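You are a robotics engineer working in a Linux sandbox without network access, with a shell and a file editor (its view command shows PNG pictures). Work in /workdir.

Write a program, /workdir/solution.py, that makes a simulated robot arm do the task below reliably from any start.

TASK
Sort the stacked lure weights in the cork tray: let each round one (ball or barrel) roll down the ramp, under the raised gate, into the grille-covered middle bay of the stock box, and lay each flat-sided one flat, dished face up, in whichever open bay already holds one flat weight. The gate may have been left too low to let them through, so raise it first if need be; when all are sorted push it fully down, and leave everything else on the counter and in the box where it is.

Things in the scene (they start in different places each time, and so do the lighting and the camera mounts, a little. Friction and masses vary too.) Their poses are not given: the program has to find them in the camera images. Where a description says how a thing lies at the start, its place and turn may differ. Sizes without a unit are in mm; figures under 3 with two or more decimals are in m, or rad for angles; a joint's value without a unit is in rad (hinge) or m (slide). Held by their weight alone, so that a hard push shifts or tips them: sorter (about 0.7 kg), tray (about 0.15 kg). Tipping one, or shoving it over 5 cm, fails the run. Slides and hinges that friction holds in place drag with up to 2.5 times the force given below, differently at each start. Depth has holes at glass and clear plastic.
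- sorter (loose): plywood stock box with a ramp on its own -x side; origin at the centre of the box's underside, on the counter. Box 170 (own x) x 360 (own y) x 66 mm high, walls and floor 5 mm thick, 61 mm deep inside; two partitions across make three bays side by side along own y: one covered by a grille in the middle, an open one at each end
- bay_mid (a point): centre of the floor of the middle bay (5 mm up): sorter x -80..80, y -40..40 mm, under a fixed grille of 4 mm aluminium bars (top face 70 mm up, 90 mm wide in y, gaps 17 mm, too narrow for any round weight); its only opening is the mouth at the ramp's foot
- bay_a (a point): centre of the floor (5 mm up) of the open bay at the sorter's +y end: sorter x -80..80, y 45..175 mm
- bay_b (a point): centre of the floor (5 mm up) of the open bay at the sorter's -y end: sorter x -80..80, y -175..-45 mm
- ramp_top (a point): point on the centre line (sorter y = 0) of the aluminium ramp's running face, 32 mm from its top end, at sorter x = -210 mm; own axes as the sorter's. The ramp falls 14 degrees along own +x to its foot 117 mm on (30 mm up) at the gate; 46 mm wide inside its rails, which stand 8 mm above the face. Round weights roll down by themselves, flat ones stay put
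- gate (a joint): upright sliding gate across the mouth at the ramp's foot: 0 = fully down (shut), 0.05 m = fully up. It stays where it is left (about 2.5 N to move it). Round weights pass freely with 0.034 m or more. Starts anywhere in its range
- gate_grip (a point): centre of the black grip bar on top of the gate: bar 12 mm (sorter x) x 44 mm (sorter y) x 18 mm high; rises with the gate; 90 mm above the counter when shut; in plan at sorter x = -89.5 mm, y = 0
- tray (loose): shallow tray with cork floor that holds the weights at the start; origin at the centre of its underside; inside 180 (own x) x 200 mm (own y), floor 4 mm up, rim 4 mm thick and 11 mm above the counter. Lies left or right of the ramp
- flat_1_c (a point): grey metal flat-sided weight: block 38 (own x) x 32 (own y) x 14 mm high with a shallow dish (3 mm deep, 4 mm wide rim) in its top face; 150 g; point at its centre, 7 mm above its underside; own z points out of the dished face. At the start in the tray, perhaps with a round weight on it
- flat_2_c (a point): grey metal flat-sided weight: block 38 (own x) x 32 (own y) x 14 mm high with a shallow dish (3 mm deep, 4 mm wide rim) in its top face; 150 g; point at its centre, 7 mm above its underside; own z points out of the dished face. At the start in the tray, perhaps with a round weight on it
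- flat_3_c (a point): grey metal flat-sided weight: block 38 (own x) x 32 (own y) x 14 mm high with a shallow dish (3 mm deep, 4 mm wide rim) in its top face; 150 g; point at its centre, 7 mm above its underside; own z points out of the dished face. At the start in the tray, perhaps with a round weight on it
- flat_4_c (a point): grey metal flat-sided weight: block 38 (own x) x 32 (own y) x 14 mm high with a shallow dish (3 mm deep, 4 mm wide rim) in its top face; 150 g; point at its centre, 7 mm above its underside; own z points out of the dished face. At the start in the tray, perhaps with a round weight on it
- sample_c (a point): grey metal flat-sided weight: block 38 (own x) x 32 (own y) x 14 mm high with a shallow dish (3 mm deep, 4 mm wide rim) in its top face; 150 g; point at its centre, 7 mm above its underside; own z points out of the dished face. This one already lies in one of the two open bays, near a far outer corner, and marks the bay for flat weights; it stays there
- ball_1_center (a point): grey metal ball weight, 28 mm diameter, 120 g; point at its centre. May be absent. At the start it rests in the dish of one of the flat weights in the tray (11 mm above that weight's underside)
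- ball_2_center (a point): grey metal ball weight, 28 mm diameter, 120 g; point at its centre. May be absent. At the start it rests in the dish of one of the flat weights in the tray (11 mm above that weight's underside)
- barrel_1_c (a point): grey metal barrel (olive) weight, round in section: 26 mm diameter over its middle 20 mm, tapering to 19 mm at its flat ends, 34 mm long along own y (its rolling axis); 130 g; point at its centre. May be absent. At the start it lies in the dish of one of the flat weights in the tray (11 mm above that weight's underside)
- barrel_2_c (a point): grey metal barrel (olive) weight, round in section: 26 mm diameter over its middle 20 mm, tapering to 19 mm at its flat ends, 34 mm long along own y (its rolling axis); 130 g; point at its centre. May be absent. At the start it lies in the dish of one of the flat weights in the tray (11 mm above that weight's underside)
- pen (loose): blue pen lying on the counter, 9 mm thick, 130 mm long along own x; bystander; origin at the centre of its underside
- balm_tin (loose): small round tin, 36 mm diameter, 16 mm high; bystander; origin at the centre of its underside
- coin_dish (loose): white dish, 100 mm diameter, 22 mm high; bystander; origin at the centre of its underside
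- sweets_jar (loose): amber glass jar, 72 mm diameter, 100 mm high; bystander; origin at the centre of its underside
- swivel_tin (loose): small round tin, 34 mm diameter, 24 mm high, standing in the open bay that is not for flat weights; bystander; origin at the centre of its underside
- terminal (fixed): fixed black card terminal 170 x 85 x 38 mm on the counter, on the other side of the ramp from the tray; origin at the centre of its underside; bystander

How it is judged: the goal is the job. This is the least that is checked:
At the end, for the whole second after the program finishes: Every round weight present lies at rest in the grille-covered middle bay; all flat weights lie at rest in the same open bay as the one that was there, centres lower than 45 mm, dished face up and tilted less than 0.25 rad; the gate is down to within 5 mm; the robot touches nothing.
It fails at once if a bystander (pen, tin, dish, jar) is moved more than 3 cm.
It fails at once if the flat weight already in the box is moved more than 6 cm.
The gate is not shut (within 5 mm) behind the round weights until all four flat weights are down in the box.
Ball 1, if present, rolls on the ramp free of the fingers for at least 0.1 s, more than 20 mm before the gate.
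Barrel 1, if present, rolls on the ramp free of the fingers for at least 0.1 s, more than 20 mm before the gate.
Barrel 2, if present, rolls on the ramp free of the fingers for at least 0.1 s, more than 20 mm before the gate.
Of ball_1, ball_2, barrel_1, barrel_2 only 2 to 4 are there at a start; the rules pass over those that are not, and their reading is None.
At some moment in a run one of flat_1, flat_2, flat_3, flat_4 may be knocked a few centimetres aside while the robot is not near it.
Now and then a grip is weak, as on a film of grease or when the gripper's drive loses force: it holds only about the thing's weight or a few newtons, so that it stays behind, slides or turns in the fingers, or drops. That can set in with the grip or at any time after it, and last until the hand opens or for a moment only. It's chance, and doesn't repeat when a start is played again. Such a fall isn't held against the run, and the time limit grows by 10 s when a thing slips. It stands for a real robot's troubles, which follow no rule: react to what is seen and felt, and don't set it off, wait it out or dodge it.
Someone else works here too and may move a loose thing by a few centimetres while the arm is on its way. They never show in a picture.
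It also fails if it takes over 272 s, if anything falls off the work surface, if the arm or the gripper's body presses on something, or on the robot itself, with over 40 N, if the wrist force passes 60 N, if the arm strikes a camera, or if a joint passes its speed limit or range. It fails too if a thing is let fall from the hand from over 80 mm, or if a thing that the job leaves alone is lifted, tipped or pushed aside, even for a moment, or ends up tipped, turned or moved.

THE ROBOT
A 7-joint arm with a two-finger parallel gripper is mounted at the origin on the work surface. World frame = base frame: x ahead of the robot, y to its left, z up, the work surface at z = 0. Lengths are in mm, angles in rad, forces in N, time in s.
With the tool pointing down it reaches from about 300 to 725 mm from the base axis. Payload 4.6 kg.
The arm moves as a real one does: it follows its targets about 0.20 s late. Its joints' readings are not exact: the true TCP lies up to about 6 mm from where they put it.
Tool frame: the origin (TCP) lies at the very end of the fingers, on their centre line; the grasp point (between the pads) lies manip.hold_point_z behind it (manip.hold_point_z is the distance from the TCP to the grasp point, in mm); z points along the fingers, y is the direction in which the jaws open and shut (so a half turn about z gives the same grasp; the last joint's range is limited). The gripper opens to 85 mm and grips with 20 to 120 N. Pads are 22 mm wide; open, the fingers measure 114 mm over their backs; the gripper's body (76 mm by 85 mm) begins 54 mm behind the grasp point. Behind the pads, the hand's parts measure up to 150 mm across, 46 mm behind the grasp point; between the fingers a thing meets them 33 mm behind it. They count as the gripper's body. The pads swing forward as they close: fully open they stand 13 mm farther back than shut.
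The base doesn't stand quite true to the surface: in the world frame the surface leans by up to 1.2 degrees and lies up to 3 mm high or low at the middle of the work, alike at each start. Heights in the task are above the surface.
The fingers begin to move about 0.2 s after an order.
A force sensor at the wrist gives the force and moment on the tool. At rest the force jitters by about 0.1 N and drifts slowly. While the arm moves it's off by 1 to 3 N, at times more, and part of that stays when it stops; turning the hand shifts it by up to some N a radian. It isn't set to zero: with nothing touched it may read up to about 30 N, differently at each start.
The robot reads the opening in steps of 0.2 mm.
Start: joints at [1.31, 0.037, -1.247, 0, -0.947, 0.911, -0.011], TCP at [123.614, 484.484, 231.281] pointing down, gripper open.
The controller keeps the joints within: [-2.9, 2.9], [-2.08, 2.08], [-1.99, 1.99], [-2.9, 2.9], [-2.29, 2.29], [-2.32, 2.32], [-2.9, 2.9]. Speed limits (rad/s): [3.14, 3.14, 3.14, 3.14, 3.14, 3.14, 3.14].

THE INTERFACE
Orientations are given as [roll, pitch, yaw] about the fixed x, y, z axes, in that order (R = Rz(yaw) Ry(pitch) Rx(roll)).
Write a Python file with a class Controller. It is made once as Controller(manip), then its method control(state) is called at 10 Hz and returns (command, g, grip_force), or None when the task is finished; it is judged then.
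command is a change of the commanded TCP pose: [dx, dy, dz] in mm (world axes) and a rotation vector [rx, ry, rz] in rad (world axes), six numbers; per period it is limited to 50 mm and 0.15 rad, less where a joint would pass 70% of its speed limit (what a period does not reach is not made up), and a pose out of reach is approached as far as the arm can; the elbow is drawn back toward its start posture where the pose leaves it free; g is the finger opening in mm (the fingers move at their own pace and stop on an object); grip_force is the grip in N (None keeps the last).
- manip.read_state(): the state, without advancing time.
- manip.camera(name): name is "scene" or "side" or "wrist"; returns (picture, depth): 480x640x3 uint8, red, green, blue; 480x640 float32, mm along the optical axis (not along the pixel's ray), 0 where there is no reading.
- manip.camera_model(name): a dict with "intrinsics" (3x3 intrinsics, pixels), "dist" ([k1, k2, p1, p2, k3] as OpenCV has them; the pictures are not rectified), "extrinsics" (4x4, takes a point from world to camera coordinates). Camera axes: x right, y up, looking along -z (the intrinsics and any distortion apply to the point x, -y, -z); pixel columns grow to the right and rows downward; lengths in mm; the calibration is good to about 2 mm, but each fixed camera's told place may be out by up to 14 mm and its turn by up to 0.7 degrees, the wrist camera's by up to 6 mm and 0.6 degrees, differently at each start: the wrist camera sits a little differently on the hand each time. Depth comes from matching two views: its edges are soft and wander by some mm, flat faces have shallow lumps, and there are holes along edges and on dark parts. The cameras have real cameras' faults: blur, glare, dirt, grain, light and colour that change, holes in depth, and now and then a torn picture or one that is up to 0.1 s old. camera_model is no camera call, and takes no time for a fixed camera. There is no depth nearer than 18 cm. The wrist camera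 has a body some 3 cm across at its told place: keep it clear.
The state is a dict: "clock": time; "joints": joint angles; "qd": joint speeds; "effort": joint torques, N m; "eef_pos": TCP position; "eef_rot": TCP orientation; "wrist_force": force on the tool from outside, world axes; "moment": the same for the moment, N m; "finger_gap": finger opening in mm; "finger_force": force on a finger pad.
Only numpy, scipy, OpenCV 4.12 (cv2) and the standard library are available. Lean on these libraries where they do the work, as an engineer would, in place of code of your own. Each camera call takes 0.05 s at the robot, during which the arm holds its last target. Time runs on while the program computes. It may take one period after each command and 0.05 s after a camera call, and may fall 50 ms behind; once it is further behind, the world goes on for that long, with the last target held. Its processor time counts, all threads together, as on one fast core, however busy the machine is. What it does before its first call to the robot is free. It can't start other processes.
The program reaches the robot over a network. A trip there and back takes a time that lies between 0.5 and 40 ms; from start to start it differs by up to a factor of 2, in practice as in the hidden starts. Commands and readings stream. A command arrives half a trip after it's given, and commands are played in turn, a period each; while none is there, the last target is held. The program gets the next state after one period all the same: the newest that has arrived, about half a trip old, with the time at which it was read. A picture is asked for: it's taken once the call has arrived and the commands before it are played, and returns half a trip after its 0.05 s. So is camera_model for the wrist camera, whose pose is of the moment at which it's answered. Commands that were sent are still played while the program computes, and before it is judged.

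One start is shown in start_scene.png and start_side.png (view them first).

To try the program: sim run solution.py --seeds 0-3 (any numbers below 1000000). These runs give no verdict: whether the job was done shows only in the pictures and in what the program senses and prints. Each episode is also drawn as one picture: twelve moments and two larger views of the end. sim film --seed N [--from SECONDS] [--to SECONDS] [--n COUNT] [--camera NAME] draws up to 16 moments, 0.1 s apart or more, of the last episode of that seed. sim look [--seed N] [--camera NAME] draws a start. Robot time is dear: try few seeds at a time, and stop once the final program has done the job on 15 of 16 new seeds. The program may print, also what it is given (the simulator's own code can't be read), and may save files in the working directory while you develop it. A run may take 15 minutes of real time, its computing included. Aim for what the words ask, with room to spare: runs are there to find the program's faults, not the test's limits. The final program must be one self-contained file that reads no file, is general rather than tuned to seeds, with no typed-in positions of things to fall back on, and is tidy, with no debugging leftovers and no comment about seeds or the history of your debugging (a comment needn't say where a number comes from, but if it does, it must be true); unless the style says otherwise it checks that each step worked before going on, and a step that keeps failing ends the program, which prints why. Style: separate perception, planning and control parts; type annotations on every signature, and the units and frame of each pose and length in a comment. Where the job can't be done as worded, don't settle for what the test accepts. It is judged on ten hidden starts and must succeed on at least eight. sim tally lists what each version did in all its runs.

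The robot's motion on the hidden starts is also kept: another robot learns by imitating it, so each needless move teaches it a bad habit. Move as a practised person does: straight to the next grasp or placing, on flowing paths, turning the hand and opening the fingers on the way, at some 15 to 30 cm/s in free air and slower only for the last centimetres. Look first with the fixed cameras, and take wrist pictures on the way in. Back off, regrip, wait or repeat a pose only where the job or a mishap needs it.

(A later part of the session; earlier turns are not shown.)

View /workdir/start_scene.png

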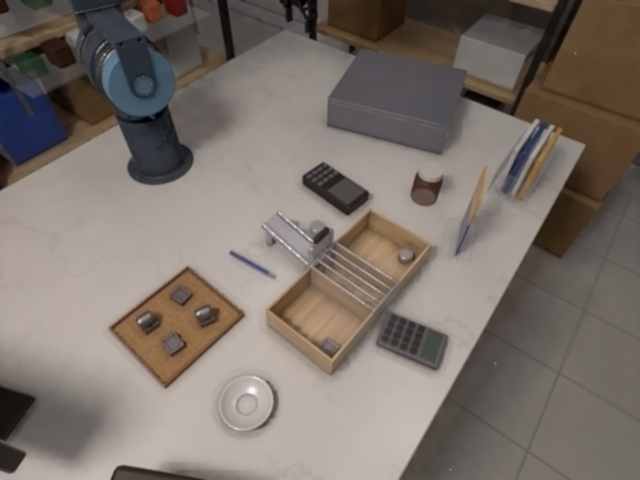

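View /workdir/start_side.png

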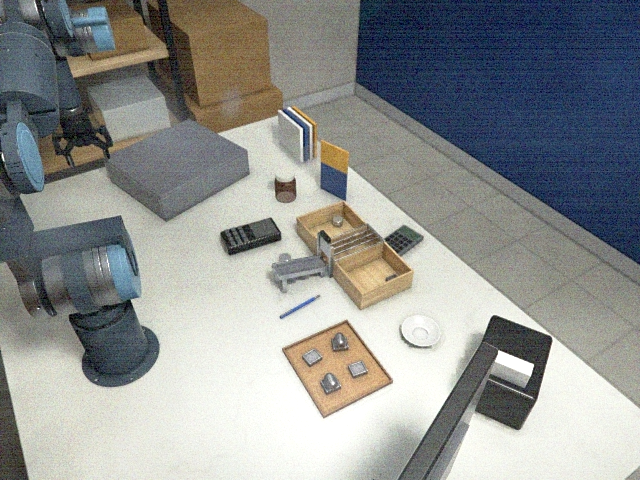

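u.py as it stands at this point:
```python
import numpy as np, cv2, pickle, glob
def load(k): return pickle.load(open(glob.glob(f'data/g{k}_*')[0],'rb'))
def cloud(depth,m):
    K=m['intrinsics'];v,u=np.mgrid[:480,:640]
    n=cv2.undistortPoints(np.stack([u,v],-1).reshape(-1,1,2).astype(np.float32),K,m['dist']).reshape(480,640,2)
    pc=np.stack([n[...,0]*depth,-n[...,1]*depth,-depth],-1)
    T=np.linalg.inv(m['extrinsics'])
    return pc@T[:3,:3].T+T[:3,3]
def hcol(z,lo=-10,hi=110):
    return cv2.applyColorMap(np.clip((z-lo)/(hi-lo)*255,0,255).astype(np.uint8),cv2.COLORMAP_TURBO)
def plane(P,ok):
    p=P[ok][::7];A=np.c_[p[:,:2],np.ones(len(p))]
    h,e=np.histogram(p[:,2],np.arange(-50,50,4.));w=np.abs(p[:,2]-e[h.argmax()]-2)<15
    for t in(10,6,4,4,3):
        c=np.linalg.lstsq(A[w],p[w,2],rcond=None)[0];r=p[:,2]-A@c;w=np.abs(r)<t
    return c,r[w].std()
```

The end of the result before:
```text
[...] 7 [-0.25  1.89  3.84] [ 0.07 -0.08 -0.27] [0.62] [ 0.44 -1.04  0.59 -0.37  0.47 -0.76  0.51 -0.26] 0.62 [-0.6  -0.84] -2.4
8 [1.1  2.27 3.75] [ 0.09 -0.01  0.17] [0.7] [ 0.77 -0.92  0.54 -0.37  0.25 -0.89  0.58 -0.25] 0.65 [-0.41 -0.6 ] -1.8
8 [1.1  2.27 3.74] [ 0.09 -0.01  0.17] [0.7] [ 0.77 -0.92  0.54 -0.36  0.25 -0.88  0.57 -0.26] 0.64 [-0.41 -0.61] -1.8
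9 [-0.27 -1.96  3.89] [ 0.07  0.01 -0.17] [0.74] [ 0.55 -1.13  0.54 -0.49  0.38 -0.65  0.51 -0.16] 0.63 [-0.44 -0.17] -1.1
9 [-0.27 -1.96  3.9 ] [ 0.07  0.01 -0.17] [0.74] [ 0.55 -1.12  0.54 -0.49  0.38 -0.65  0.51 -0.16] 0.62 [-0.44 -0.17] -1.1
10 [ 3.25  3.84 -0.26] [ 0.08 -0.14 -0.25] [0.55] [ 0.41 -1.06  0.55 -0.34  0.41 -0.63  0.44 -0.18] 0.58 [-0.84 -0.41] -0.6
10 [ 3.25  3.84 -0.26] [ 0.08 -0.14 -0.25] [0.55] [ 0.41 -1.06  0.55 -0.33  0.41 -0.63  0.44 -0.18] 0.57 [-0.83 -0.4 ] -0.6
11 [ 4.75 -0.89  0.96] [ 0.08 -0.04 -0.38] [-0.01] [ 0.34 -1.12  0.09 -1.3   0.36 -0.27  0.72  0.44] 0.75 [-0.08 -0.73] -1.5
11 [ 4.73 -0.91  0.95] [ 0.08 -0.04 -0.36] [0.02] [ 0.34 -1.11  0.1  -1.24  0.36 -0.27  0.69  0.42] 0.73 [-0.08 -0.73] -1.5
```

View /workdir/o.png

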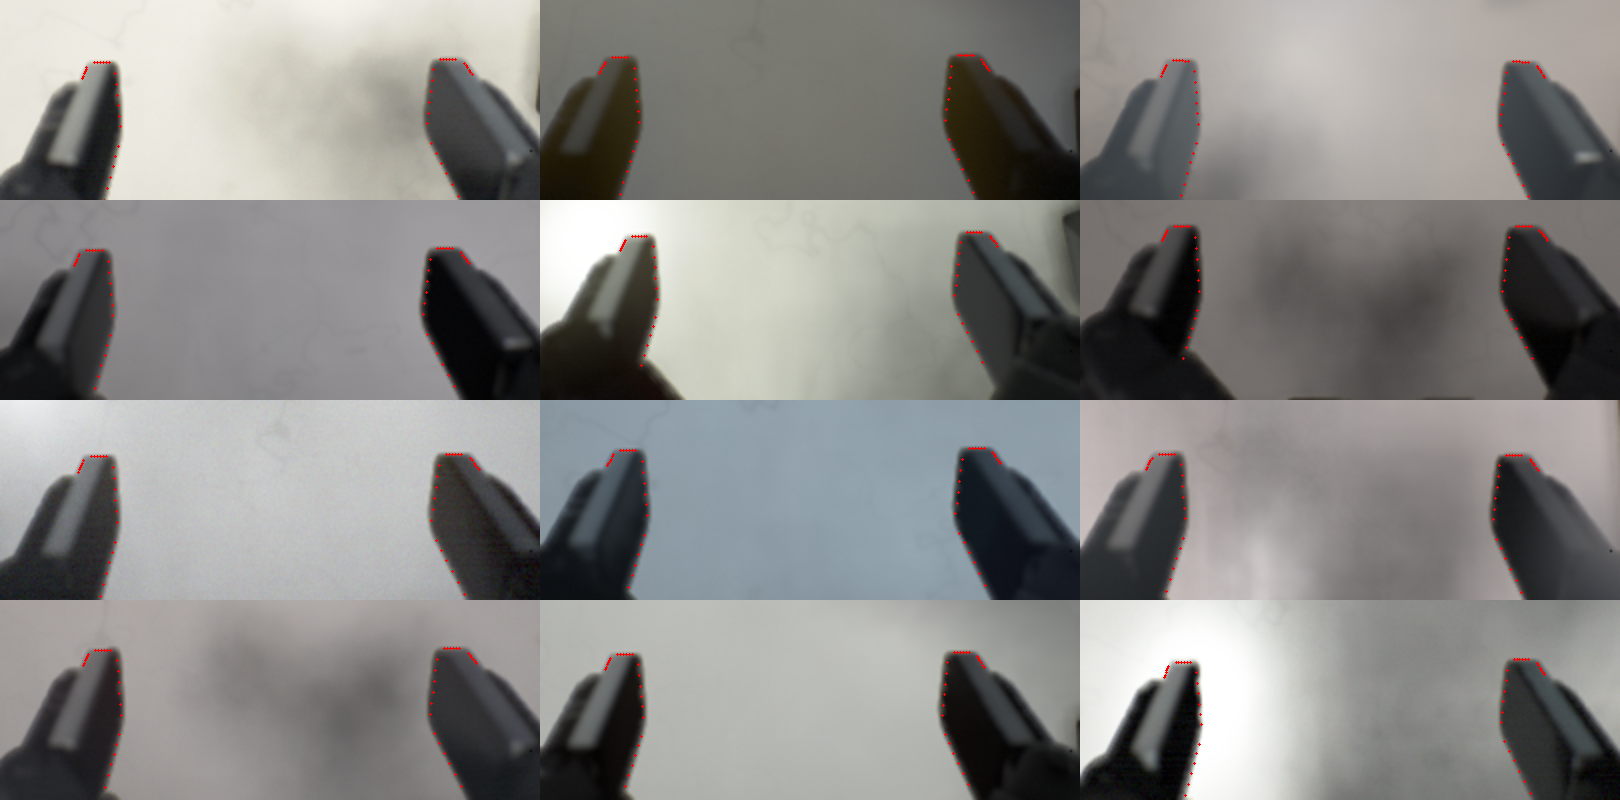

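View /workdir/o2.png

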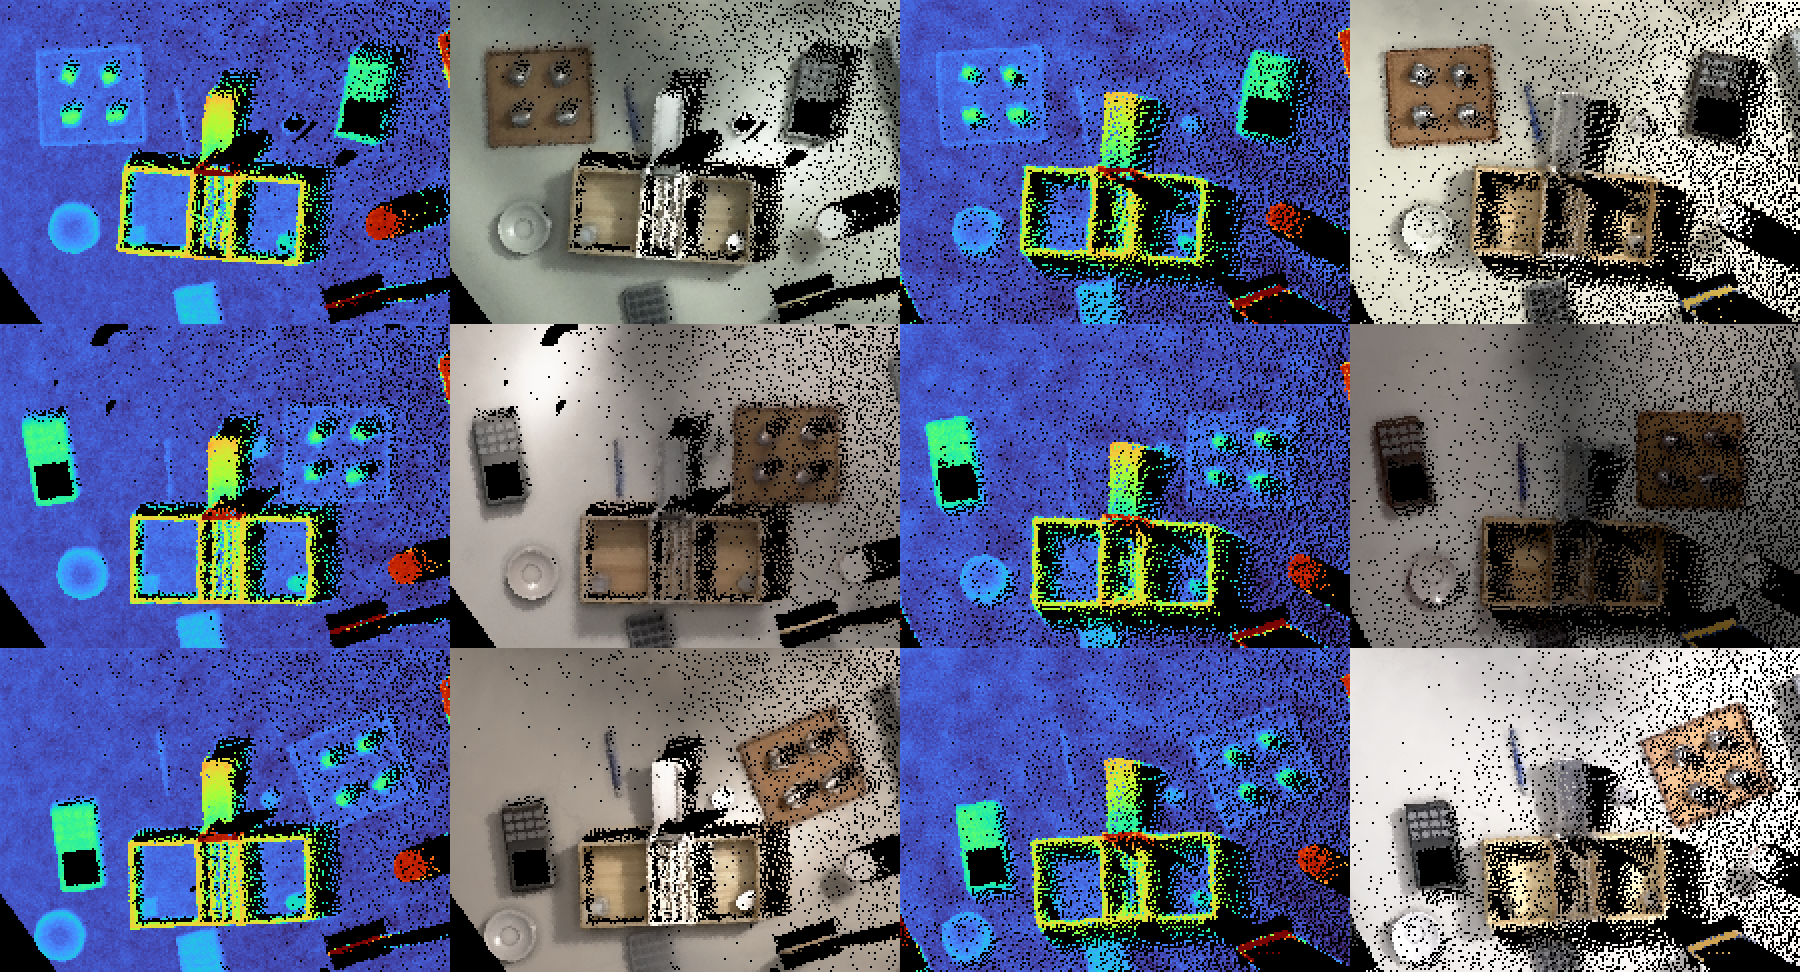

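```bash
cd /workdir; cat > explore.py <<'E'
import numpy as np, pickle, time
from scipy.spatial.transform import Rotation as R
class Controller:
    def __init__(s, manip):
        s.m=manip;s.gen=None;s.log=[];s.pics=[];s.g=85
    def control(s, st):
        s.st=st
        if s.gen is None:
            s.c=np.r_[st['eef_pos'],st['eef_rot'][2]];s.gen=s.run()
        s.log.append((st,s.c.copy()))
        try: d=next(s.gen)
        except StopIteration:
            pickle.dump((s.log,s.pics),open('data/ex0.pkl','wb'));return None
        s.c+=d
        return [d[0],d[1],d[2],0,0,d[3]],s.g,40
    def pic(s,tag):
        t0=s.m.read_state()['clock'];a=s.m.camera('wrist');st=s.m.read_state();m=s.m.camera_model('wrist');t2=s.m.read_state()['clock']
        s.pics.append(dict(tag=tag,im=a[0],dp=a[1],m=m,st=st,t=(s.st['clock'],t0,st['clock'],t2)))
    def go(s,p,v=200,pics=0,tag=''):
        d=np.array(p,float)-s.c;n=int(max(np.linalg.norm(d[:3])/v,abs(d[3])/.9,.6)*10)+1
        t=np.linspace(0,1,n+1)
        for i,f in enumerate(np.diff(t*t*(3-2*t))):
            yield d*f
            if pics and i%pics==pics-1: s.pic(tag+'_mv')
    def wait(s,n):
        for _ in range(n): yield np.zeros(4)
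    def at(s,p,tag,**k):
        yield from s.go(p,tag=tag,**k);yield from s.wait(6);s.pic(tag)
    def run(s):
        s.pic('start')
        yield from s.at([535,-15,240,-.08],'gate240',pics=6)
        yield from s.at([535,-15,195,-.08],'gate195')
        yield from s.at([535,-15,215,1.49],'gate_y90')
        yield from s.at([415,-5,160,-.08],'ramp160')
        yield from s.at([390,-270,150,0],'tray150',pics=3)
        yield from s.at([390,-270,100,0],'tray100',pics=2)
        s.g=55
        yield from s.at([350,-305,80,0],'tray80')
        yield from s.at([430,-225,100,-1.2],'tray100y')
        yield from s.at([610,-130,150,-.08],'bay',pics=4)
        yield from s.at([330,-60,170,0],'free')
        s.g=0
        yield from s.at([320,-70,70,0],'free70')
        yield from s.go([320,-70,14,0]);yield from s.wait(6)
        f0=s.st['wrist_force'][2]
        for i in range(60):
            yield np.array([0,0,-.4,0])
            print(s.c[2].round(1),s.st['eef_pos'][2].round(2),(s.st['wrist_force'][2]-f0).round(1),end=' | ')
            if s.st['wrist_force'][2]-f0>4: break
        yield from s.go([320,-70,60,0])
E
sim run explore.py --seeds 0-0
cat > v3.py <<'E'
from u import *
log,pics=pickle.load(open('data/ex0.pkl','rb'))
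T=[]
for p in pics:
    print(p['tag'],np.round(p['t'],3))
    if 'mv' in p['tag'] or p['tag'] in('start','free'): continue
    P=cloud(p['dp'],p['m']);h=hcol(P[...,2],-5,150 if 'gate' in p['tag'] or 'ramp' in p['tag'] else 60);h[p['dp']==0]=0
    T.append(np.hstack([p['im'][...,::-1],h]))
cv2.imwrite('o.png',np.vstack(T[:4]));cv2.imwrite('o2.png',np.vstack(T[4:9]))
for st,c in log[:50]: print(round(st['clock'],3),st['eef_pos'].round(1),c.round(1),st['wrist_force'].round(1))
E
python3 v3.py
```

View /workdir/o.png

View /workdir/o2.png

```text
seed 0: ran (31.47 s)
  peaks (forces smoothed over 0.04 s; joint_speed as a share of its limit): {'wrist_N': 29.84, 'joint_speed': 0.47}
  printed:
    13.6 14.2 0.0 | 13.2 14.03 0.1 | 12.8 13.74 0.3 | 12.4 13.35 0.1 | 12.0 12.95 0.2 | 11.6 12.54 0.3 | 11.2 12.15 0.1 | 10.8 11.75 0.2 | 10.4 11.36 0.1 | 10.0 10.95 -0.0 | 9.6 10.54 -0.2 | 9.2 10.15 0.1 | 8.8 9.75 -0.1 | 8.4 9.34 0.1 | 8.0 8.94 -0.0 | 7.6 8.56 0.1 | 7.2 8.16 0.1 | 6.8 7.77 -0.2 | 6.4 7.34 -0.2 | 6.0 6.95 0.1 | 5.6 6.55 -0.0 | 5.2 6.14 0.1 | 4.8 5.75 0.1 | 4.4 5.35 0.0 | 4.0 4.95 0.2 | 3.6 4.54 0.3 | 3.2 4.15 -0.4 | 2.8 3.75 -0.2 | 2.4 3.35 -0.0 | 2.0 2.96 0.1 | 1.6 2.55 -0.2 | 1.2 2.15 0.1 | 0.8 1.74 -0.0 | 0.4 1.35 -0.0 | -0.0 0.95 0.1 | -0.4 0.54 0.2 | -0.8 0.16 0.0 | -1.2 -0.24 0.1 | -1.6 -0.65 1.7 | -2.0 -0.83 26.5 | 
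seed 0 drawn, picture: /workdir/pics/film_13_0.png
1 run
start [0.    0.    0.058 0.075]
gate240_mv [0.675 0.675 0.742 0.758]
gate240_mv [1.358 1.358 1.425 1.442]
gate240_mv [2.042 2.042 2.108 2.125]
gate240_mv [2.725 2.725 2.792 2.808]
gate240_mv [3.408 3.408 3.475 3.492]
gate240 [4.392 4.392 4.458 4.475]
gate195 [5.775 5.775 5.842 5.858]
gate_y90 [8.258 8.258 8.325 8.342]
ramp160 [10.742 10.742 10.808 10.825]
tray150_mv [11.125 11.125 11.192 11.208]
tray150_mv [11.508 11.508 11.583 11.6  ]
tray150_mv [11.9   11.9   11.967 11.983]
tray150_mv [12.283 12.283 12.35  12.367]
tray150 [13.167 13.167 13.233 13.25 ]
tray100_mv [13.45  13.45  13.517 13.533]
tray100_mv [13.733 13.733 13.8   13.817]
tray100_mv [14.017 14.017 14.083 14.1  ]
tray100 [14.8   14.8   14.867 14.883]
tray80 [16.183 16.183 16.25  16.267]
tray100y [18.267 18.267 18.333 18.35 ]
bay_mv [18.75  18.75  18.817 18.833]
bay_mv [19.233 19.233 19.3   19.317]
bay_mv [19.717 19.717 19.783 19.8  ]
bay [20.5   20.5   20.567 20.583]
free [22.683 22.683 22.75  22.767]
free70 [24.067 24.067 24.133 24.15 ]
0.0 [123.6 484.4 231.1] [123.6 484.4 231.1   1.3] [  7.9  15.4 -25.8]
0.175 [123.5 484.4 231.2] [124.7 483.  231.2   1.3] [  7.9  15.6 -25.8]
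0.275 [123.9 484.3 231.8] [127.9 479.1 231.2   1.3] [  7.7  15.3 -25.8]
0.375 [125.8 482.9 232.1] [133.1 472.7 231.3   1.3] [  7.2  16.3 -25. ]
0.475 [129.1 478.4 231.9] [140.2 464.1 231.5   1.3] [  7.9  15.4 -26.2]
0.575 [134.3 471.9 231.8] [149.  453.5 231.7   1.2] [  6.9  16.5 -26.6]
0.675 [141.4 463.3 231.9] [159.4 440.9 231.9   1.2] [  6.6  16.1 -25.4]
0.858 [155.3 446.3 232.2] [171.2 426.5 232.2   1.2] [  8.1  14.6 -25.8]
0.958 [162.8 437.7 232.2] [184.4 410.6 232.5   1.1] [  6.8  15.4 -25.9]
1.058 [173.1 425.1 232.4] [198.7 393.2 232.8   1.1] [  7.6  16.4 -25.9]
1.158 [185.6 410.1 232.7] [214.  374.6 233.1   1. ] [  8.3  15.8 -26. ]
1.258 [199.7 393.2 233.1] [230.2 354.9 233.4   1. ] [  7.5  15.7 -25.9]
1.358 [215.  374.9 233.4] [247.2 334.3 233.8   0.9] [  8.1  17.2 -26.9]
1.542 [239.9 344.2 234. ] [264.8 312.9 234.2   0.8] [  8.   16.1 -25.9]
1.642 [251.7 330.1 234.1] [282.9 291.  234.6   0.8] [  8.6  15.7 -24.3]
1.742 [266.8 312.  234.4] [301.3 268.6 235.    0.7] [  8.5  15.8 -25.6]
1.842 [283.9 291.5 234.8] [319.9 246.  235.4   0.7] [  8.9  15.2 -26.1]
1.942 [301.9 269.9 235.2] [338.6 223.3 235.8   0.6] [ 10.1  14.9 -26.3]
2.042 [320.1 247.6 235.3] [357.3 200.7 236.2   0.5] [  9.8  15.1 -26.1]
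2.225 [348.3 212.  235.6] [375.7 178.4 236.6   0.5] [  8.2  14.7 -25.4]
2.325 [360.7 196.5 235.9] [393.8 156.4 237.    0.4] [  8.8  16.  -25.3]
2.425 [376.3 178.  236.3] [4.114e+02 1.351e+02 2.373e+02 3.000e-01] [  8.9  15.1 -26.7]
2.525 [393.2 157.7 236.7] [4.283e+02 1.145e+02 2.377e+02 3.000e-01] [  7.8  14.2 -25.9]
2.625 [410.3 137.  237.1] [4.446e+02 9.480e+01 2.381e+02 2.000e-01] [  9.5  13.9 -25.8]
2.725 [427.  116.7 237.5] [4.599e+02 7.620e+01 2.384e+02 2.000e-01] [  9.9  15.2 -27.4]
2.908 [451.9  85.9 237.9] [4.742e+02 5.880e+01 2.387e+02 1.000e-01] [  9.7  13.6 -26.1]
3.008 [461.7  73.3 238.2] [4.873e+02 4.290e+01 2.390e+02 1.000e-01] [  7.8  13.1 -25.6]
3.108 [473.7  59.  238.5] [499.1  28.5 239.2   0. ] [ 10.1  15.2 -25.9]
3.208 [485.9  44.3 238.8] [509.5  15.9 239.5   0. ] [  8.9  13.3 -25.9]
3.308 [497.3  30.3 239. ] [518.3   5.2 239.6  -0. ] [ 10.2  12.9 -26. ]
3.408 [507.5  17.8 239.3] [525.4  -3.4 239.8  -0. ] [  8.6  13.3 -25.5]
3.592 [521.3   1.5 239.7] [ 5.306e+02 -9.700e+00  2.399e+02 -1.000e-01] [  9.2  14.  -26. ]
3.692 [525.6  -3.8 239.9] [ 5.339e+02 -1.370e+01  2.400e+02 -1.000e-01] [  9.2  13.3 -25.8]
3.792 [529.9  -8.6 240. ] [ 5.35e+02 -1.50e+01  2.40e+02 -1.00e-01] [  9.5  13.2 -25.6]
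3.892 [532.7 -12.  240.1] [ 5.35e+02 -1.50e+01  2.40e+02 -1.00e-01] [  9.6  13.6 -26.2]
3.992 [534.1 -13.8 240.1] [ 5.35e+02 -1.50e+01  2.40e+02 -1.00e-01] [  9.3  14.1 -25.7]
4.092 [534.6 -14.4 240.1] [ 5.35e+02 -1.50e+01  2.40e+02 -1.00e-01] [  9.3  13.9 -25.9]
4.192 [534.9 -14.7 240.2] [ 5.35e+02 -1.50e+01  2.40e+02 -1.00e-01] [  9.2  13.7 -25.9]
4.292 [535.  -14.8 240.2] [ 5.35e+02 -1.50e+01  2.40e+02 -1.00e-01] [  9.1  13.9 -26. ]
4.392 [535.  -14.8 240.2] [ 5.35e+02 -1.50e+01  2.40e+02 -1.00e-01] [  9.3  13.7 -25.9]
4.575 [535.  -14.9 240.1] [ 5.350e+02 -1.500e+01  2.375e+02 -1.000e-01] [  9.3  13.8 -26. ]
4.675 [535.  -14.9 239.7] [ 5.350e+02 -1.500e+01  2.311e+02 -1.000e-01] [  9.1  13.6 -25.6]
4.775 [535.2 -14.9 236. ] [ 5.350e+02 -1.500e+01  2.223e+02 -1.000e-01] [  9.   13.2 -25.4]
4.875 [535.1 -14.9 229.7] [ 5.350e+02 -1.500e+01  2.127e+02 -1.000e-01] [  9.3  13.2 -25.6]
4.975 [535.1 -14.9 221.7] [ 5.350e+02 -1.500e+01  2.039e+02 -1.000e-01] [  9.4  13.2 -25.8]
5.075 [535.1 -14.9 213. ] [ 5.350e+02 -1.500e+01  1.975e+02 -1.000e-01] [  9.4  13.2 -26.6]
5.175 [535.  -14.9 205.2] [ 5.35e+02 -1.50e+01  1.95e+02 -1.00e-01] [  9.   12.6 -26.4]
5.275 [535.  -14.9 199.7] [ 5.35e+02 -1.50e+01  1.95e+02 -1.00e-01] [  9.3  13.2 -26.1]
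5.375 [535.  -14.9 196.9] [ 5.35e+02 -1.50e+01  1.95e+02 -1.00e-01] [  9.3  13.9 -25.9]
5.475 [535.1 -15.  195.9] [ 5.35e+02 -1.50e+01  1.95e+02 -1.00e-01] [  9.2  13.6 -25.7]
```

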